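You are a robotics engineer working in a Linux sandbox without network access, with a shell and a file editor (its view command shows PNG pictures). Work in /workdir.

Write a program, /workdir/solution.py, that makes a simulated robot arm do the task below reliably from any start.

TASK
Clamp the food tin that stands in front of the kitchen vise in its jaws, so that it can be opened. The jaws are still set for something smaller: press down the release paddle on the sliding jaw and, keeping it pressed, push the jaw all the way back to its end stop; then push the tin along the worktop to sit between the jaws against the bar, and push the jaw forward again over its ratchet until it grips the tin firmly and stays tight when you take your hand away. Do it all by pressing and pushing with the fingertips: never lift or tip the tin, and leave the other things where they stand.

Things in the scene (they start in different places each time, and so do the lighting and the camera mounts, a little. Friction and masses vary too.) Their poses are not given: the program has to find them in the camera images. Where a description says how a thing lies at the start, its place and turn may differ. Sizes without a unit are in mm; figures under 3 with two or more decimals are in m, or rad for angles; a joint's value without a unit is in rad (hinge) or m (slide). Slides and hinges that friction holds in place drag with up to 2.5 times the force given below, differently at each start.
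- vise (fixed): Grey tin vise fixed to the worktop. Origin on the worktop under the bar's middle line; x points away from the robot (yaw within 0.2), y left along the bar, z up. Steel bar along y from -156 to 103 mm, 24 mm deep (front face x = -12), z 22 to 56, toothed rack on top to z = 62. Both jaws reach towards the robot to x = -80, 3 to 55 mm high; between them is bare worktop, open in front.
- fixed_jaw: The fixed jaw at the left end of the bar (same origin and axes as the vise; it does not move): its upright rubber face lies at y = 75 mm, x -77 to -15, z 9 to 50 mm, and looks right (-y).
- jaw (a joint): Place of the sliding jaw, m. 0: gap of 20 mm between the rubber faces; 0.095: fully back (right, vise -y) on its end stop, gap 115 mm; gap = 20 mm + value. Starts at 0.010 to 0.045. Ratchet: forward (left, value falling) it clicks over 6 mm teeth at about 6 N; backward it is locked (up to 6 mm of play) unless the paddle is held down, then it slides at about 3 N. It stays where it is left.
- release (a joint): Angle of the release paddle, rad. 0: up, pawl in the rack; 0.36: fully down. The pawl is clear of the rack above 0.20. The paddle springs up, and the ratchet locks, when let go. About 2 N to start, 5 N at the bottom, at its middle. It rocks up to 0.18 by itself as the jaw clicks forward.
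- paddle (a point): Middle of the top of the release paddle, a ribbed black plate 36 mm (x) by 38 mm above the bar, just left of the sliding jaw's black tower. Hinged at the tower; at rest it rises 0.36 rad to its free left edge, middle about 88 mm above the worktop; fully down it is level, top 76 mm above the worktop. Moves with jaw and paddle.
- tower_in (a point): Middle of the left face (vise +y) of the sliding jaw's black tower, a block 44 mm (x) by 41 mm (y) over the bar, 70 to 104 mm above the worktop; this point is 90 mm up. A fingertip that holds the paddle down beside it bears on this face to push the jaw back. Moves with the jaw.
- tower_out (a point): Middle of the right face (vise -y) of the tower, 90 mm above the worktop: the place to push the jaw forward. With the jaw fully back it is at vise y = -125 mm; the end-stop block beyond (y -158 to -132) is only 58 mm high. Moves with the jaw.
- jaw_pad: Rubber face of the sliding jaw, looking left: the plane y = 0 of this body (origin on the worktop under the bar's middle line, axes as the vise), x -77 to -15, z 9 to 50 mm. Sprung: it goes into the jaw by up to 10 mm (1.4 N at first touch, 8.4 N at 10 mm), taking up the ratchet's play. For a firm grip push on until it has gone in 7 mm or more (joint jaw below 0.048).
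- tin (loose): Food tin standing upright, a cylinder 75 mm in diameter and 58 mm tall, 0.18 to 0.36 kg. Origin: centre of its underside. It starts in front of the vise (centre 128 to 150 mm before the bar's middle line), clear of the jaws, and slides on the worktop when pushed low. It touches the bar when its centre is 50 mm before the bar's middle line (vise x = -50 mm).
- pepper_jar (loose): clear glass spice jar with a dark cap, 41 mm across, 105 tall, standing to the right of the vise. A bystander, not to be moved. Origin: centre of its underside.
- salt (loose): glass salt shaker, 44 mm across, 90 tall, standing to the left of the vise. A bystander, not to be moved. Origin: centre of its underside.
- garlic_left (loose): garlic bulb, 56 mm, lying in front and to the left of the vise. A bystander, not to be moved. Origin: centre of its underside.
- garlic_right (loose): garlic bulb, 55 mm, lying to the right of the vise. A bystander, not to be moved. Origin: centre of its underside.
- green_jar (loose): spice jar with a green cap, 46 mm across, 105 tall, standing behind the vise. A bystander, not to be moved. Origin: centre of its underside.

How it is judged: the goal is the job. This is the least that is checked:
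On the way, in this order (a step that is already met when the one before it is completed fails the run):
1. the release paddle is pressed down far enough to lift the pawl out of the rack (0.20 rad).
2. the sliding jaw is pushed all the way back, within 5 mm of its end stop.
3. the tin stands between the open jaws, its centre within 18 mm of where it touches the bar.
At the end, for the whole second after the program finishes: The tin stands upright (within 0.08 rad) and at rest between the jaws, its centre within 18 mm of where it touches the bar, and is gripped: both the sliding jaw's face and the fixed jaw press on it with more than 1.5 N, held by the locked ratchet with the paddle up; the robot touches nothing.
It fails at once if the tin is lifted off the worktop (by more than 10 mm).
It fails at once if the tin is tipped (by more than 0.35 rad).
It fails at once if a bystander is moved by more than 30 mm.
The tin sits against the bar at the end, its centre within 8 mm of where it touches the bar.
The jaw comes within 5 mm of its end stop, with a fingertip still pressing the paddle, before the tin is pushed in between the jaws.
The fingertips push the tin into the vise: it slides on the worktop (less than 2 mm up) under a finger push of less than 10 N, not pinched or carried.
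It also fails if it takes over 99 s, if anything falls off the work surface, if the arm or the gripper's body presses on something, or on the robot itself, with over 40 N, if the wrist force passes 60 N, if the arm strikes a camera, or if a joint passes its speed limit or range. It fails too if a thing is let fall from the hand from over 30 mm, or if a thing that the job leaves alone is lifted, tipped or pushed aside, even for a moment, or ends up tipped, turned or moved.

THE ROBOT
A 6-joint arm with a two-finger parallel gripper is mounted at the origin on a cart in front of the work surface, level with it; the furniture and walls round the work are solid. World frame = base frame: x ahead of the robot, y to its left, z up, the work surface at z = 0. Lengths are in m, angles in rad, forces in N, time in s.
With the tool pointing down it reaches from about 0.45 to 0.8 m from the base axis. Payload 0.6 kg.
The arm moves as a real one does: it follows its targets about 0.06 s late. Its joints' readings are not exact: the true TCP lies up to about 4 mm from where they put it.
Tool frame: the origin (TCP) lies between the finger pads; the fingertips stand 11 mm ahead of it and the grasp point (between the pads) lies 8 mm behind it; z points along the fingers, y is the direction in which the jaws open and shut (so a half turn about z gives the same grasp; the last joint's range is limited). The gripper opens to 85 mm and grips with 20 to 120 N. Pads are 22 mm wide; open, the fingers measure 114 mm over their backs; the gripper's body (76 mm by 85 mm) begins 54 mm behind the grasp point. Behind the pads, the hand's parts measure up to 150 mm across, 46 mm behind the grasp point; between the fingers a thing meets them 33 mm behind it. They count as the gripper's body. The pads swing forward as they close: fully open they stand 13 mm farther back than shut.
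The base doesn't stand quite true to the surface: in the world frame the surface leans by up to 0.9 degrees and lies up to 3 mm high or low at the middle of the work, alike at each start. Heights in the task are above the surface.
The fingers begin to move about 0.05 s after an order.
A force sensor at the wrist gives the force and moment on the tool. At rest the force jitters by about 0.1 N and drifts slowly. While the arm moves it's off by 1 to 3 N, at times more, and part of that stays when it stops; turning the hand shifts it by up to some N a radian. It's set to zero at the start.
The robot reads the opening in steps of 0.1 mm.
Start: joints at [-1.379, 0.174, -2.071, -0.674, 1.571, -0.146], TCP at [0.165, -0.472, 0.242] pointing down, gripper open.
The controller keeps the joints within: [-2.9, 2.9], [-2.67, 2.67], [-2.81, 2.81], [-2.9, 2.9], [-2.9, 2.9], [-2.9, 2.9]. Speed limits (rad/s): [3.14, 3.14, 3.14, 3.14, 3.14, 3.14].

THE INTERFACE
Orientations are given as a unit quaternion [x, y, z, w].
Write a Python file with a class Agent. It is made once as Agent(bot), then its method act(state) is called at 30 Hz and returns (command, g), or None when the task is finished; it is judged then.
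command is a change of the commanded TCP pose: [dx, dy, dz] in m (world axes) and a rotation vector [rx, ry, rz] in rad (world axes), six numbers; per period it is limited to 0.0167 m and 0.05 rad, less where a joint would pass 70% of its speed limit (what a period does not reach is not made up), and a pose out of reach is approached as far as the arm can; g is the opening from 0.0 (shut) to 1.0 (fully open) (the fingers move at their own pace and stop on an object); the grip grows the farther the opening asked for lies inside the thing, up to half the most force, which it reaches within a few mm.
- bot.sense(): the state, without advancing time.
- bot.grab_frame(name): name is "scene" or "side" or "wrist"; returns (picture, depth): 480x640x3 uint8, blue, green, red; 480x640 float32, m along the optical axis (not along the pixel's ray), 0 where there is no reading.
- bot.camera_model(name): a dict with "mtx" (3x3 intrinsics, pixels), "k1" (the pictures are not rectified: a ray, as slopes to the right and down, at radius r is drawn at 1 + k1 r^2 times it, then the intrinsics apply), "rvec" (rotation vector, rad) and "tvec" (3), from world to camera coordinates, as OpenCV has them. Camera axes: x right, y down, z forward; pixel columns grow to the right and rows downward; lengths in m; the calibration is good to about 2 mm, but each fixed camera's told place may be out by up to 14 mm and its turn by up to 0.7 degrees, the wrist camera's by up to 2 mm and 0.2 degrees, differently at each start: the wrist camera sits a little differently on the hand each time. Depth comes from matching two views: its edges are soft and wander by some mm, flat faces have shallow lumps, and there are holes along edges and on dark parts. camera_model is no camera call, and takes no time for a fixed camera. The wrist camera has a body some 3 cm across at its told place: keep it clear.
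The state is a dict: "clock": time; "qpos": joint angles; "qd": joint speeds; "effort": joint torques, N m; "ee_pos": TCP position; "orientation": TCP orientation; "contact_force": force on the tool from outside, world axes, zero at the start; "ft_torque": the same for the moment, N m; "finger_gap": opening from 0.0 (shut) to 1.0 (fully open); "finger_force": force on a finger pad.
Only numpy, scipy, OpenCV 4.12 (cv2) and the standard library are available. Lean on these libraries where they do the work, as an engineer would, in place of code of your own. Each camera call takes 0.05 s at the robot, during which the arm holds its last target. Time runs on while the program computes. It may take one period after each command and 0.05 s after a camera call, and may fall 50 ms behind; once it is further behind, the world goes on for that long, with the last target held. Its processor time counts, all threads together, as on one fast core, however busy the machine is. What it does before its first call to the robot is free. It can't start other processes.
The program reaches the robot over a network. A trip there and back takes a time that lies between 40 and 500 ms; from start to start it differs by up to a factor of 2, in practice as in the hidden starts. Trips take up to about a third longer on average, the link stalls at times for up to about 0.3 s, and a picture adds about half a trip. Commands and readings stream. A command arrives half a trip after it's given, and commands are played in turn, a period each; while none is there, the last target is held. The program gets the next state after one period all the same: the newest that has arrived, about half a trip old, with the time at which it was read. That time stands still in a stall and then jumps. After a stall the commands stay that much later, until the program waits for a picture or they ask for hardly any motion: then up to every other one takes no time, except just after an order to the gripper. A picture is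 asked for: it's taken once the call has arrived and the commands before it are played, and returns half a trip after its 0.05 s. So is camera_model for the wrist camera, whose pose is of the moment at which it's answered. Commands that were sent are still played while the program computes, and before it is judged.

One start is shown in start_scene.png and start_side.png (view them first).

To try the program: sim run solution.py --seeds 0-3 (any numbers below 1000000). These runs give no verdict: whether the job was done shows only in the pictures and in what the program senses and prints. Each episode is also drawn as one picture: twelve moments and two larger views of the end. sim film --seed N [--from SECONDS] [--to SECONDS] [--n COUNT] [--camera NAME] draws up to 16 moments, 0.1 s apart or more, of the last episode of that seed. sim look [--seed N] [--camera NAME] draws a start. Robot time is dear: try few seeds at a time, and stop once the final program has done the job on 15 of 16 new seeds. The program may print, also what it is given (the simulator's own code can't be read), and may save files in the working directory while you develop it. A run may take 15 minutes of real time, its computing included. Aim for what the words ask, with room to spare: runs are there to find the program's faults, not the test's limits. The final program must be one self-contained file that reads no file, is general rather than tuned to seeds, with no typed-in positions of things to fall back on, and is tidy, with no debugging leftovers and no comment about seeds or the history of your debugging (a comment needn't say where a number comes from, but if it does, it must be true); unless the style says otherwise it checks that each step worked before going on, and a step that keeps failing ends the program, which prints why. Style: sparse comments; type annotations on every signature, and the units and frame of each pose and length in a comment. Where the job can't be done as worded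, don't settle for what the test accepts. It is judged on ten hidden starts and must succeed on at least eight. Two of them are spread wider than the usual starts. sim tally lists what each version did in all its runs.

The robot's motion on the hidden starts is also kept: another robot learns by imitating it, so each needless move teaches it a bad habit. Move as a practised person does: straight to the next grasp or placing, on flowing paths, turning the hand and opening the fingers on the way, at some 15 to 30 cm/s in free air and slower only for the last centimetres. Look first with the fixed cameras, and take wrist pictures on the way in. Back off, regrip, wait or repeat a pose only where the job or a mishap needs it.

View /workdir/start_scene.png

View /workdir/start_side.png

```bash
cd /workdir; ls -la; sim --help; sim run --help; sim look --help; sim film --help; nproc; python3 -V
```

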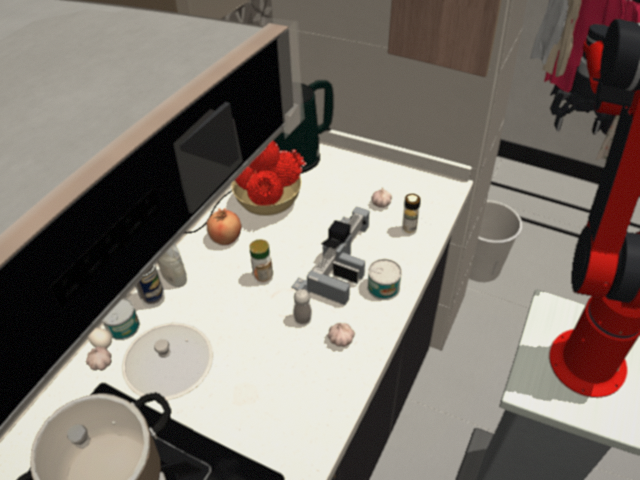

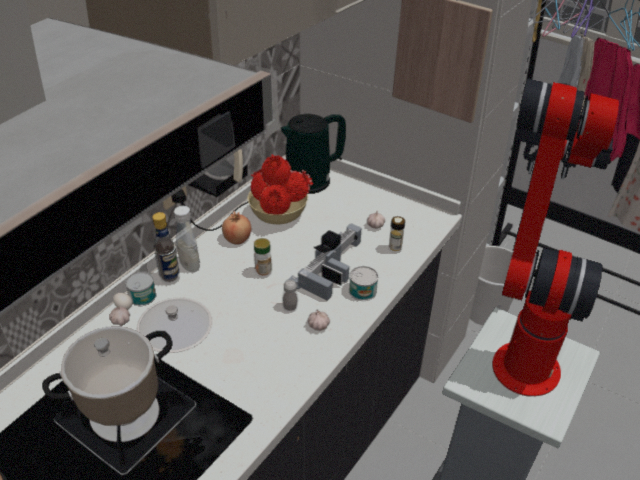

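```text
total 948
drwxr-xr-x  3 agent agent   4096 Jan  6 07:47 .
drwxr-xr-x 23 root  root    4096 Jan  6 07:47 ..
drwxr-xr-x  2 agent agent   4096 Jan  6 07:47 pics
-rw-r--r--  1 agent agent 442219 Jan  1  1970 start_scene.png
-rw-r--r--  1 agent agent 512511 Jan  1  1970 start_side.png
usage: sim [-h] {run,look,film,tally} ...

positional arguments:
  {run,look,film,tally}

options:
  -h, --help            show this help message and exit
usage: sim run [-h] [--seeds SEEDS] [--film] program

positional arguments:
  program

options:
  -h, --help     show this help message and exit
  --seeds SEEDS
  --film
usage: sim look [-h] [--seed SEED] [--camera CAMERA]

options:
  -h, --help       show this help message and exit
  --seed SEED
  --camera CAMERA
usage: sim film [-h] [--seed SEED] [--from START] [--to STOP] [--n N]
                [--camera CAMERA]

options:
  -h, --help       show this help message and exit
  --seed SEED
  --from START
  --to STOP
  --n N
  --camera CAMERA
4
Python 3.13.15
```

```bash
cd /workdir; mkdir -p data; cat > probe.py <<'E'
import numpy as np, pickle, time, os
class Agent:
    def __init__(s, bot):
        s.bot=bot
        d={'state':bot.sense()}
        for n in ('scene','side','wrist'):
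            d[n]=(bot.grab_frame(n),bot.camera_model(n))
            print(n,d[n][1],bot.sense()['clock'])
        print(d['state'])
        pickle.dump(d,open('data/p%d.pkl'%len(os.listdir('data')),'wb'))
    def act(s,st):
        return None
E
sim run probe.py --seeds 0-2; ls data pics; python3 -c "import matplotlib; print(matplotlib.__version__)"; pip list 2>/dev/null
```

```text
seed 0: ran (3.33 s)
  peaks (forces smoothed over 0.04 s; joint_speed as a share of its limit): {'wrist_N': 0.43, 'joint_speed': 0.0}
  printed:
    scene {'mtx': array([[564.02914694,   0.        , 324.2039556 ],
           [  0.        , 564.02914694, 239.29531779],
           [  0.        ,   0.        ,   1.        ]]), 'k1': -0.182806396585668, 'rvec': array([ 0.60853241, -2.66295816,  1.12588016]), 'tvec': array([0.51904611, 0.26485952, 1.10515262])} 0.3917
    side {'mtx': array([[645.25281423,   0.        , 308.94246359],
           [  0.        , 645.25281423, 238.62368825],
           [  0.        ,   0.        ,   1.        ]]), 'k1': -0.23183562166955177, 'rvec': array([ 0.74401073, -2.50983725,  1.22193085]), 'tvec': array([0.49298619, 0.2809366 , 1.50706566])} 0.95
    wrist {'mtx': array([[473.71406606,   0.        , 320.55312883],
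           [  0.        , 473.71406606, 243.54211851],
           [  0.        ,   0.        ,   1.        ]]), 'k1': 0.02581559299833077, 'rvec': array([-0.51397663,  3.0156653 ,  0.46087333]), 'tvec': array([0.02489629, 0.43428987, 0.51834617])} 1.8583
    {'clock': 0.0, 'qpos': array([-1.37936593,  0.17958592, -2.07983598, -0.66853126,  1.57081465,
           -0.14627166]), 'qd': array([ 0.00139317, -0.00393518,  0.00625841, -0.00458636, -0.00062814,
            0.00013233]), 'effort': array([ 1.36410563e-01, -2.23444435e+01,  1.57220773e+01, -4.76945985e+00,
           -5.12203566e-03,  8.59775774e-03]), 'ee_pos': array([ 0.16422651, -0.46689252,  0.23444598]), 'orientation': array([ 0.81557832, -0.57855947, -0.00725967, -0.00694544]), 'contact_force': array([0., 0., 0.]), 'ft_torque': array([-5.54962279e-05, -7.80849656e-04,  4.72344078e-04]), 'finger_force': 0.0, 'finger_gap': 1.0006440281030444}
seed 1: ran (2.81 s)
  peaks (forces smoothed over 0.04 s; joint_speed as a share of its limit): {'wrist_N': 0.43, 'joint_speed': 0.0}
  printed:
    scene {'mtx': array([[564.02914694,   0.        , 324.2039556 ],
           [  0.        , 564.02914694, 239.29531779],
           [  0.        ,   0.        ,   1.        ]]), 'k1': -0.182806396585668, 'rvec': array([ 0.6831201 , -2.63533972,  1.11991037]), 'tvec': array([0.5675741 , 0.27984447, 1.09107767])} 0.2917
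    side {'mtx': array([[645.25281423,   0.        , 308.94246359],
           [  0.        , 645.25281423, 238.62368825],
           [  0.        ,   0.        ,   1.        ]]), 'k1': -0.23183562166955177, 'rvec': array([ 0.73172834, -2.52962664,  1.22238203]), 'tvec': array([0.4865757 , 0.28926616, 1.52777984])} 0.725
    wrist {'mtx': array([[473.71406606,   0.        , 320.55312883],
           [  0.        , 473.71406606, 243.54211851],
           [  0.        ,   0.        ,   1.        ]]), 'k1': 0.02581559299833077, 'rvec': array([-0.51397729,  3.01566784,  0.46085795]), 'tvec': array([0.02489382, 0.43429499, 0.51834554])} 1.3917
    {'clock': 0.0, 'qpos': array([-1.37933252,  0.17961653, -2.07988257, -0.66856451,  1.57082409,
           -0.1461833 ]), 'qd': array([ 0.00098117, -0.00364475,  0.00634628, -0.0043632 ,  0.0005183 ,
            0.00065217]), 'effort': array([ 1.41134158e-01, -2.23730071e+01,  1.57328582e+01, -4.76622500e+00,
            1.89483508e-02,  2.01692725e-02]), 'ee_pos': array([ 0.16424164, -0.46687363,  0.23441795]), 'orientation': array([ 0.81556221, -0.57858179, -0.00727273, -0.00696359]), 'contact_force': array([0., 0., 0.]), 'ft_torque': array([0.00905049, 0.00603331, 0.00341032]), 'finger_force': 0.0, 'finger_gap': 1.0006440281030444}
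seed 2: ran (2.45 s)
  peaks (forces smoothed over 0.04 s; joint_speed as a share of its limit): {'wrist_N': 0.43, 'joint_speed': 0.0}
  printed:
    scene {'mtx': array([[564.02914694,   0.        , 324.2039556 ],
           [  0.        , 564.02914694, 239.29531779],
           [  0.        ,   0.        ,   1.        ]]), 'k1': -0.182806396585668, 'rvec': array([ 0.67467766, -2.64823424,  1.11978703]), 'tvec': array([0.52601542, 0.27647103, 1.10262316])} 0.225
    side {'mtx': array([[645.25281423,   0.        , 308.94246359],
           [  0.        , 645.25281423, 238.62368825],
           [  0.        ,   0.        ,   1.        ]]), 'k1': -0.23183562166955177, 'rvec': array([ 0.73973807, -2.50117034,  1.20183514]), 'tvec': array([0.54425034, 0.29077176, 1.50447098])} 0.55
    wrist {'mtx': array([[473.71406606,   0.        , 320.55312883],
           [  0.        , 473.71406606, 243.54211851],
           [  0.        ,   0.        ,   1.        ]]), 'k1': 0.02581559299833077, 'rvec': array([-0.5139768 ,  3.01567202,  0.46083481]), 'tvec': array([0.02489313, 0.4343054 , 0.5183446 ])} 1.0667
    {'clock': 0.0, 'qpos': array([-1.37928755,  0.17961768, -2.07986109, -0.66853438,  1.57078774,
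           -0.1461565 ]), 'qd': array([ 0.00090688, -0.00401673,  0.0072339 , -0.00412344,  0.00022962,
           -0.00030574]), 'effort': array([ 1.36488815e-01, -2.23922078e+01,  1.57212261e+01, -4.76989409e+00,
           -3.14553402e-03, -1.58058309e-02]), 'ee_pos': array([ 0.16425509, -0.46686964,  0.23442037]), 'orientation': array([ 0.81556754, -0.57857421, -0.00728907, -0.00695357]), 'contact_force': array([0., 0., 0.]), 'ft_torque': array([-0.00013894,  0.00131484,  0.00099151]), 'finger_force': 0.0, 'finger_gap': 1.0006440281030444}
3 run
data:
p0.pkl
p1.pkl
p2.pkl

pics:
Traceback (most recent call last):
  File "<string>", line 1, in <module>
    import matplotlib; print(matplotlib.__version__)
    ^^^^^^^^^^^^^^^^^
ModuleNotFoundError: No module named 'matplotlib'
```

```bash
cd /workdir; cat > util.py <<'E'
import numpy as np, cv2, pickle
from scipy.spatial.transform import Rotation as Rot
def cloud(depth,cam):
    v,u=np.mgrid[:480,:640]
    uv=np.stack([u,v],-1).reshape(-1,1,2).astype(np.float64)
    r=cv2.undistortPointsIter(uv,cam['mtx'],np.array([cam['k1'],0,0,0.]),None,None,(3,20,1e-6)).reshape(480,640,2)
    P=np.dstack([r*depth[...,None],depth])
    R=cv2.Rodrigues(np.array(cam['rvec']))[0]
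    return (P-cam['tvec'])@R
def top(P,img,depth,x0=.3,x1=.95,y0=-.45,y1=.45,res=.001,zmax=.12,rad=1):
    m=(depth>0)&(P[...,2]<.3)&(P[...,2]>-.03)
    p=P[m];c=img[m];o=np.argsort(p[:,2]);p=p[o];c=c[o]
    H=int((x1-x0)/res);W=int((y1-y0)/res)
    i=((x1-p[:,0])/res).astype(int);j=((y1-p[:,1])/res).astype(int)
    k=(i>=0)&(i<H-rad)&(j>=0)&(j<W-rad)
    A=np.zeros((H,W,3),np.uint8);B=A.copy()
    col=cv2.applyColorMap(np.clip((p[:,2]+.01)/(zmax+.01)*255,0,255).astype(np.uint8)[:,None],cv2.COLORMAP_TURBO)[:,0]
    for a in range(rad+1):
      for b in range(rad+1):
        A[i[k]+a,j[k]+b]=c[k];B[i[k]+a,j[k]+b]=col[k]
    return A,B
E
cat > v.py <<'E'
from util import *
d=pickle.load(open('data/p0.pkl','rb'))
rows=[]
for n in ('scene','side'):
    (im,de),cam=d[n]
    R=cv2.Rodrigues(cam['rvec'])[0];print(n,-R.T@cam['tvec'])
    P=cloud(de,cam);rows.append(np.hstack(top(P,im,de)))
cv2.imwrite('a.png',np.vstack(rows))
(im,de),cam=d['wrist']
R=cv2.Rodrigues(cam['rvec'])[0];c=-R.T@cam['tvec']
st=d['state'];T=Rot.from_quat(st['orientation']).as_matrix()
print(T,c,T.T@(c-st['ee_pos']),T.T@R.T)
cv2.imwrite('b.png',np.hstack([im,cv2.applyColorMap(np.clip(de*400,0,255).astype(np.uint8),cv2.COLORMAP_TURBO)]))
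rows=[]
for i in range(3):
  d=pickle.load(open('data/p%d.pkl'%i,'rb'))
  rows.append(np.hstack([cv2.resize(d[n][0][0][170:360,230:450],None,fx=3,fy=3,interpolation=cv2.INTER_CUBIC) for n in ('scene','side')]))
cv2.imwrite('c.png',np.vstack(rows))
E
python3 v.py
```

View /workdir/a.png

View /workdir/b.png

View /workdir/c.png

```text
scene [0.18060725 0.77783813 0.96501563]
side [-0.11833922  1.12117464  1.17181605]
[[ 0.33039751 -0.94383405 -0.00384315]
 [-0.94363131 -0.33040707  0.01977675]
 [-0.01993577 -0.00290767 -0.99979703]] [ 0.21082638 -0.52916597  0.36531848] [ 0.07156225 -0.02375303 -0.13228254] [[ 4.63865383e-04 -9.60257627e-01 -2.79114805e-01]
 [ 9.99999882e-01  4.05791390e-04  2.65844197e-04]
 [-1.42016533e-04 -2.79114895e-01  9.60257702e-01]]
```

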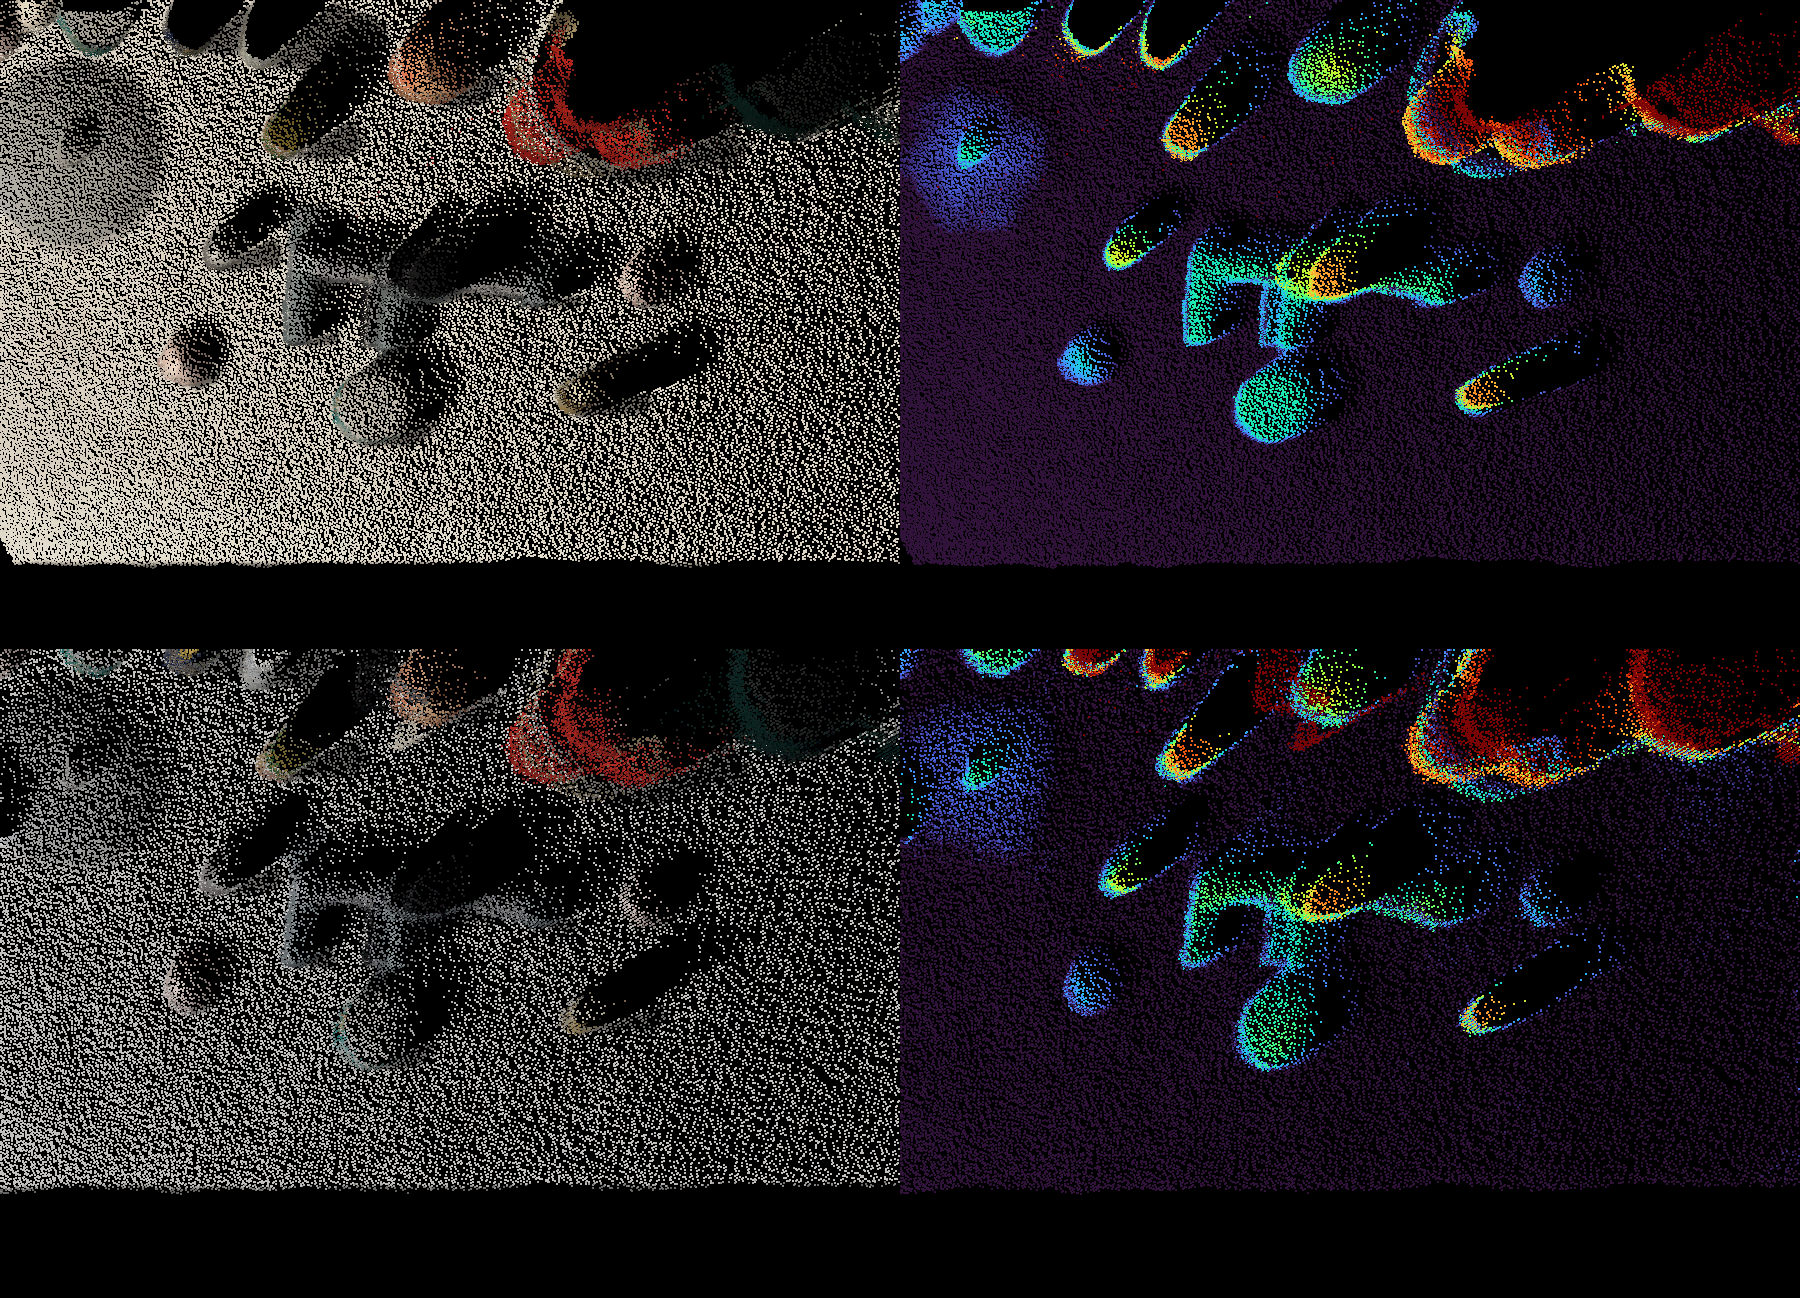

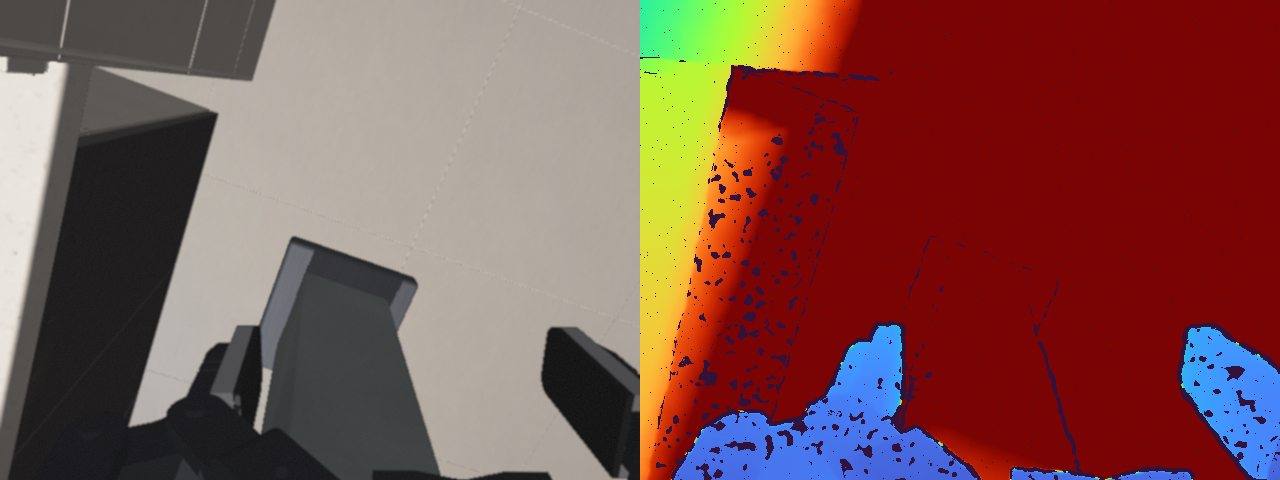

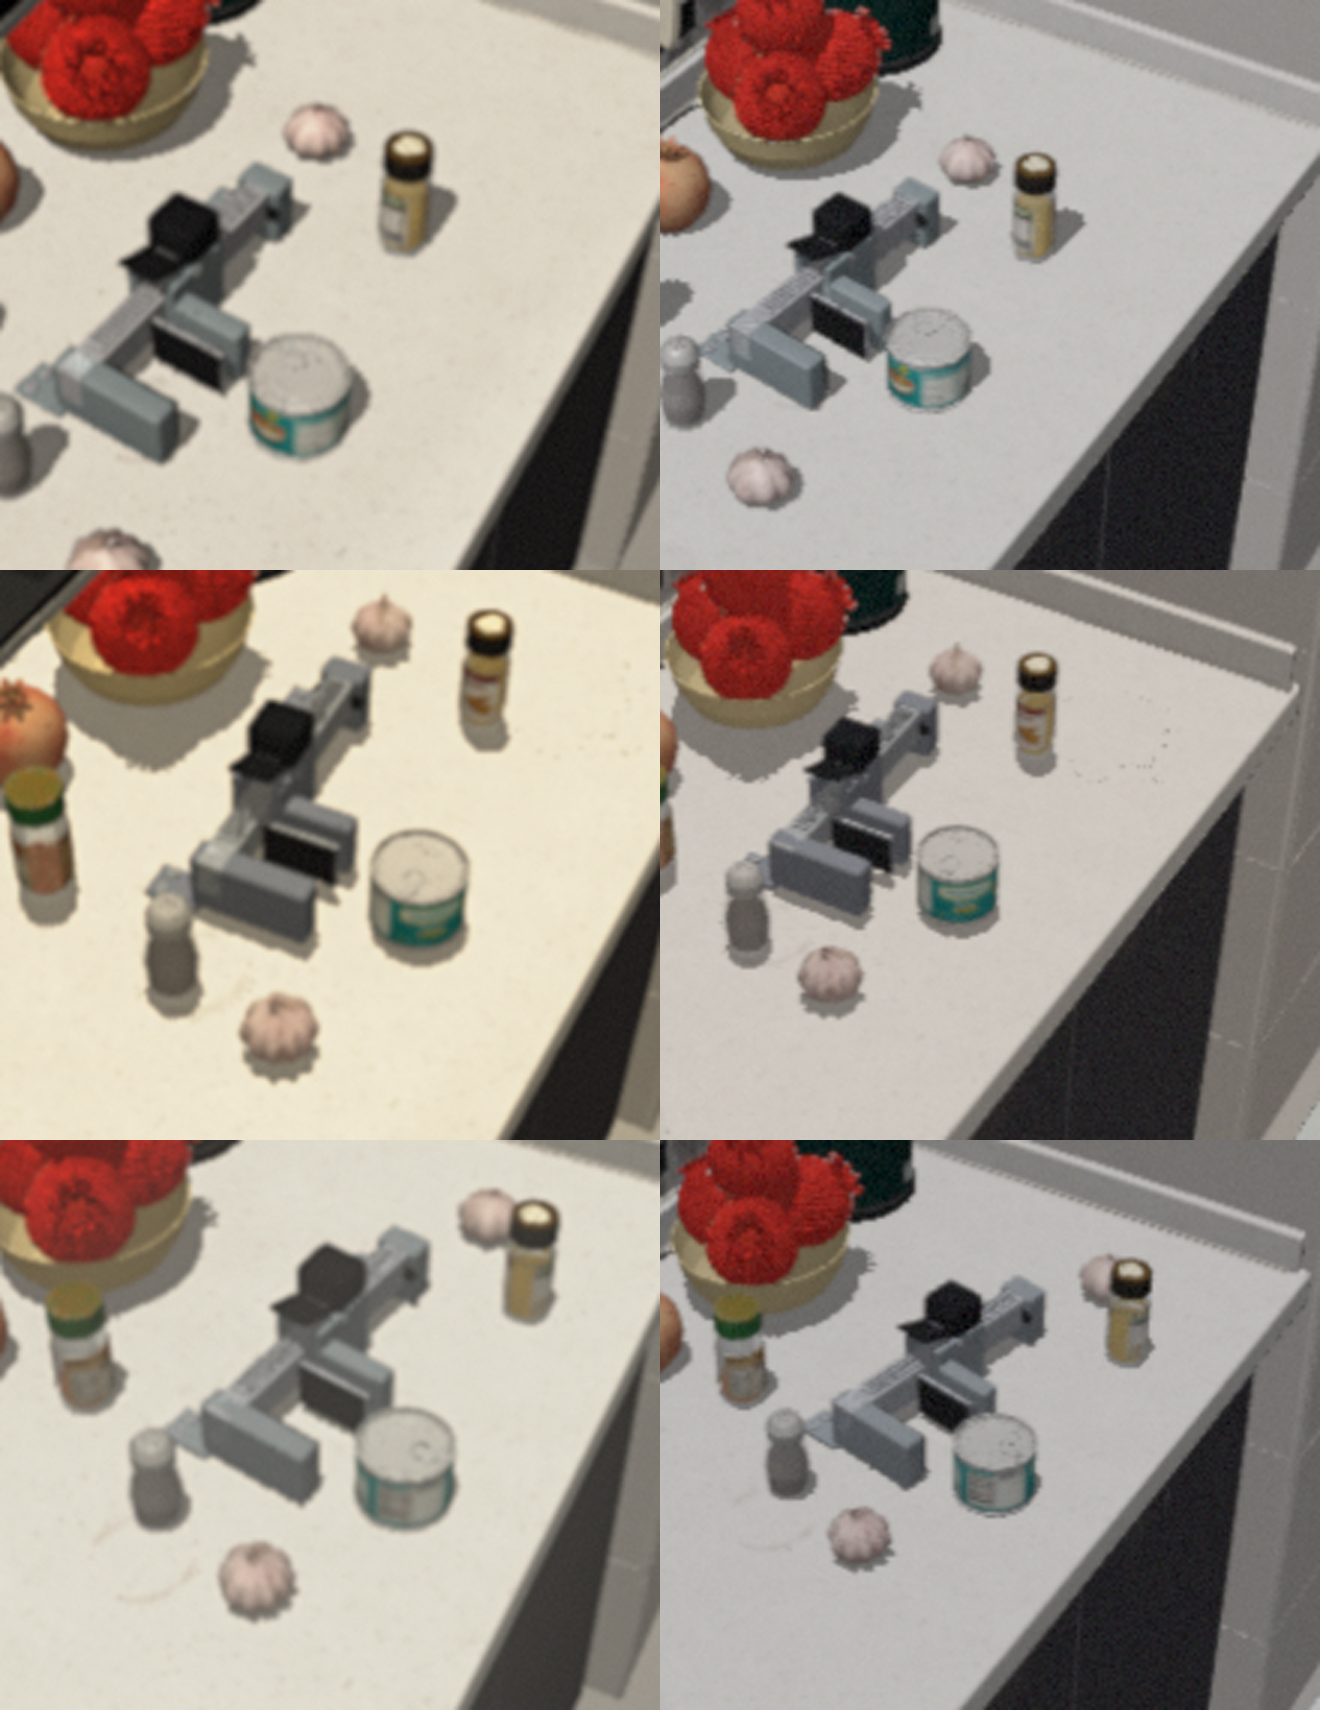

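```bash
cd /workdir; cat > v.py <<'E'
from util import *
d=pickle.load(open('data/p0.pkl','rb'))
A=np.zeros((700,1000,3),np.uint8);B=np.zeros((700,1000,3),np.uint8)
for n in ('scene','side'):
    (im,de),cam=d[n]
    P=cloud(de,cam);m=de>0
    p=P[m];c=im[m]
    k=(abs(p[:,1])<.4)
    i=(600-p[k,2]*500).astype(int);j=(200+p[k,0]*500).astype(int);o=(i>=0)&(i<700)&(j>=0)&(j<1000)
    A[i[o],j[o]]=np.maximum(c[k][o],70)
    k=(p[:,2]>.12)&(p[:,2]<1)
    i=(600-p[k,0]*500).astype(int);j=(500-p[k,1]*500).astype(int);o=(i>=0)&(i<700)&(j>=0)&(j<1000)
    B[i[o],j[o]]=cv2.applyColorMap((p[k,2][o]*255).astype(np.uint8)[:,None],cv2.COLORMAP_TURBO)[:,0]
for I in (A,B):
  for g in range(0,1000,100): I[:,g]=(0,90,0)
  for g in range(0,700,100): I[g]=(0,90,0)
cv2.imwrite('a.png',np.hstack([A,B]))
E
python3 v.py
```

View /workdir/a.png

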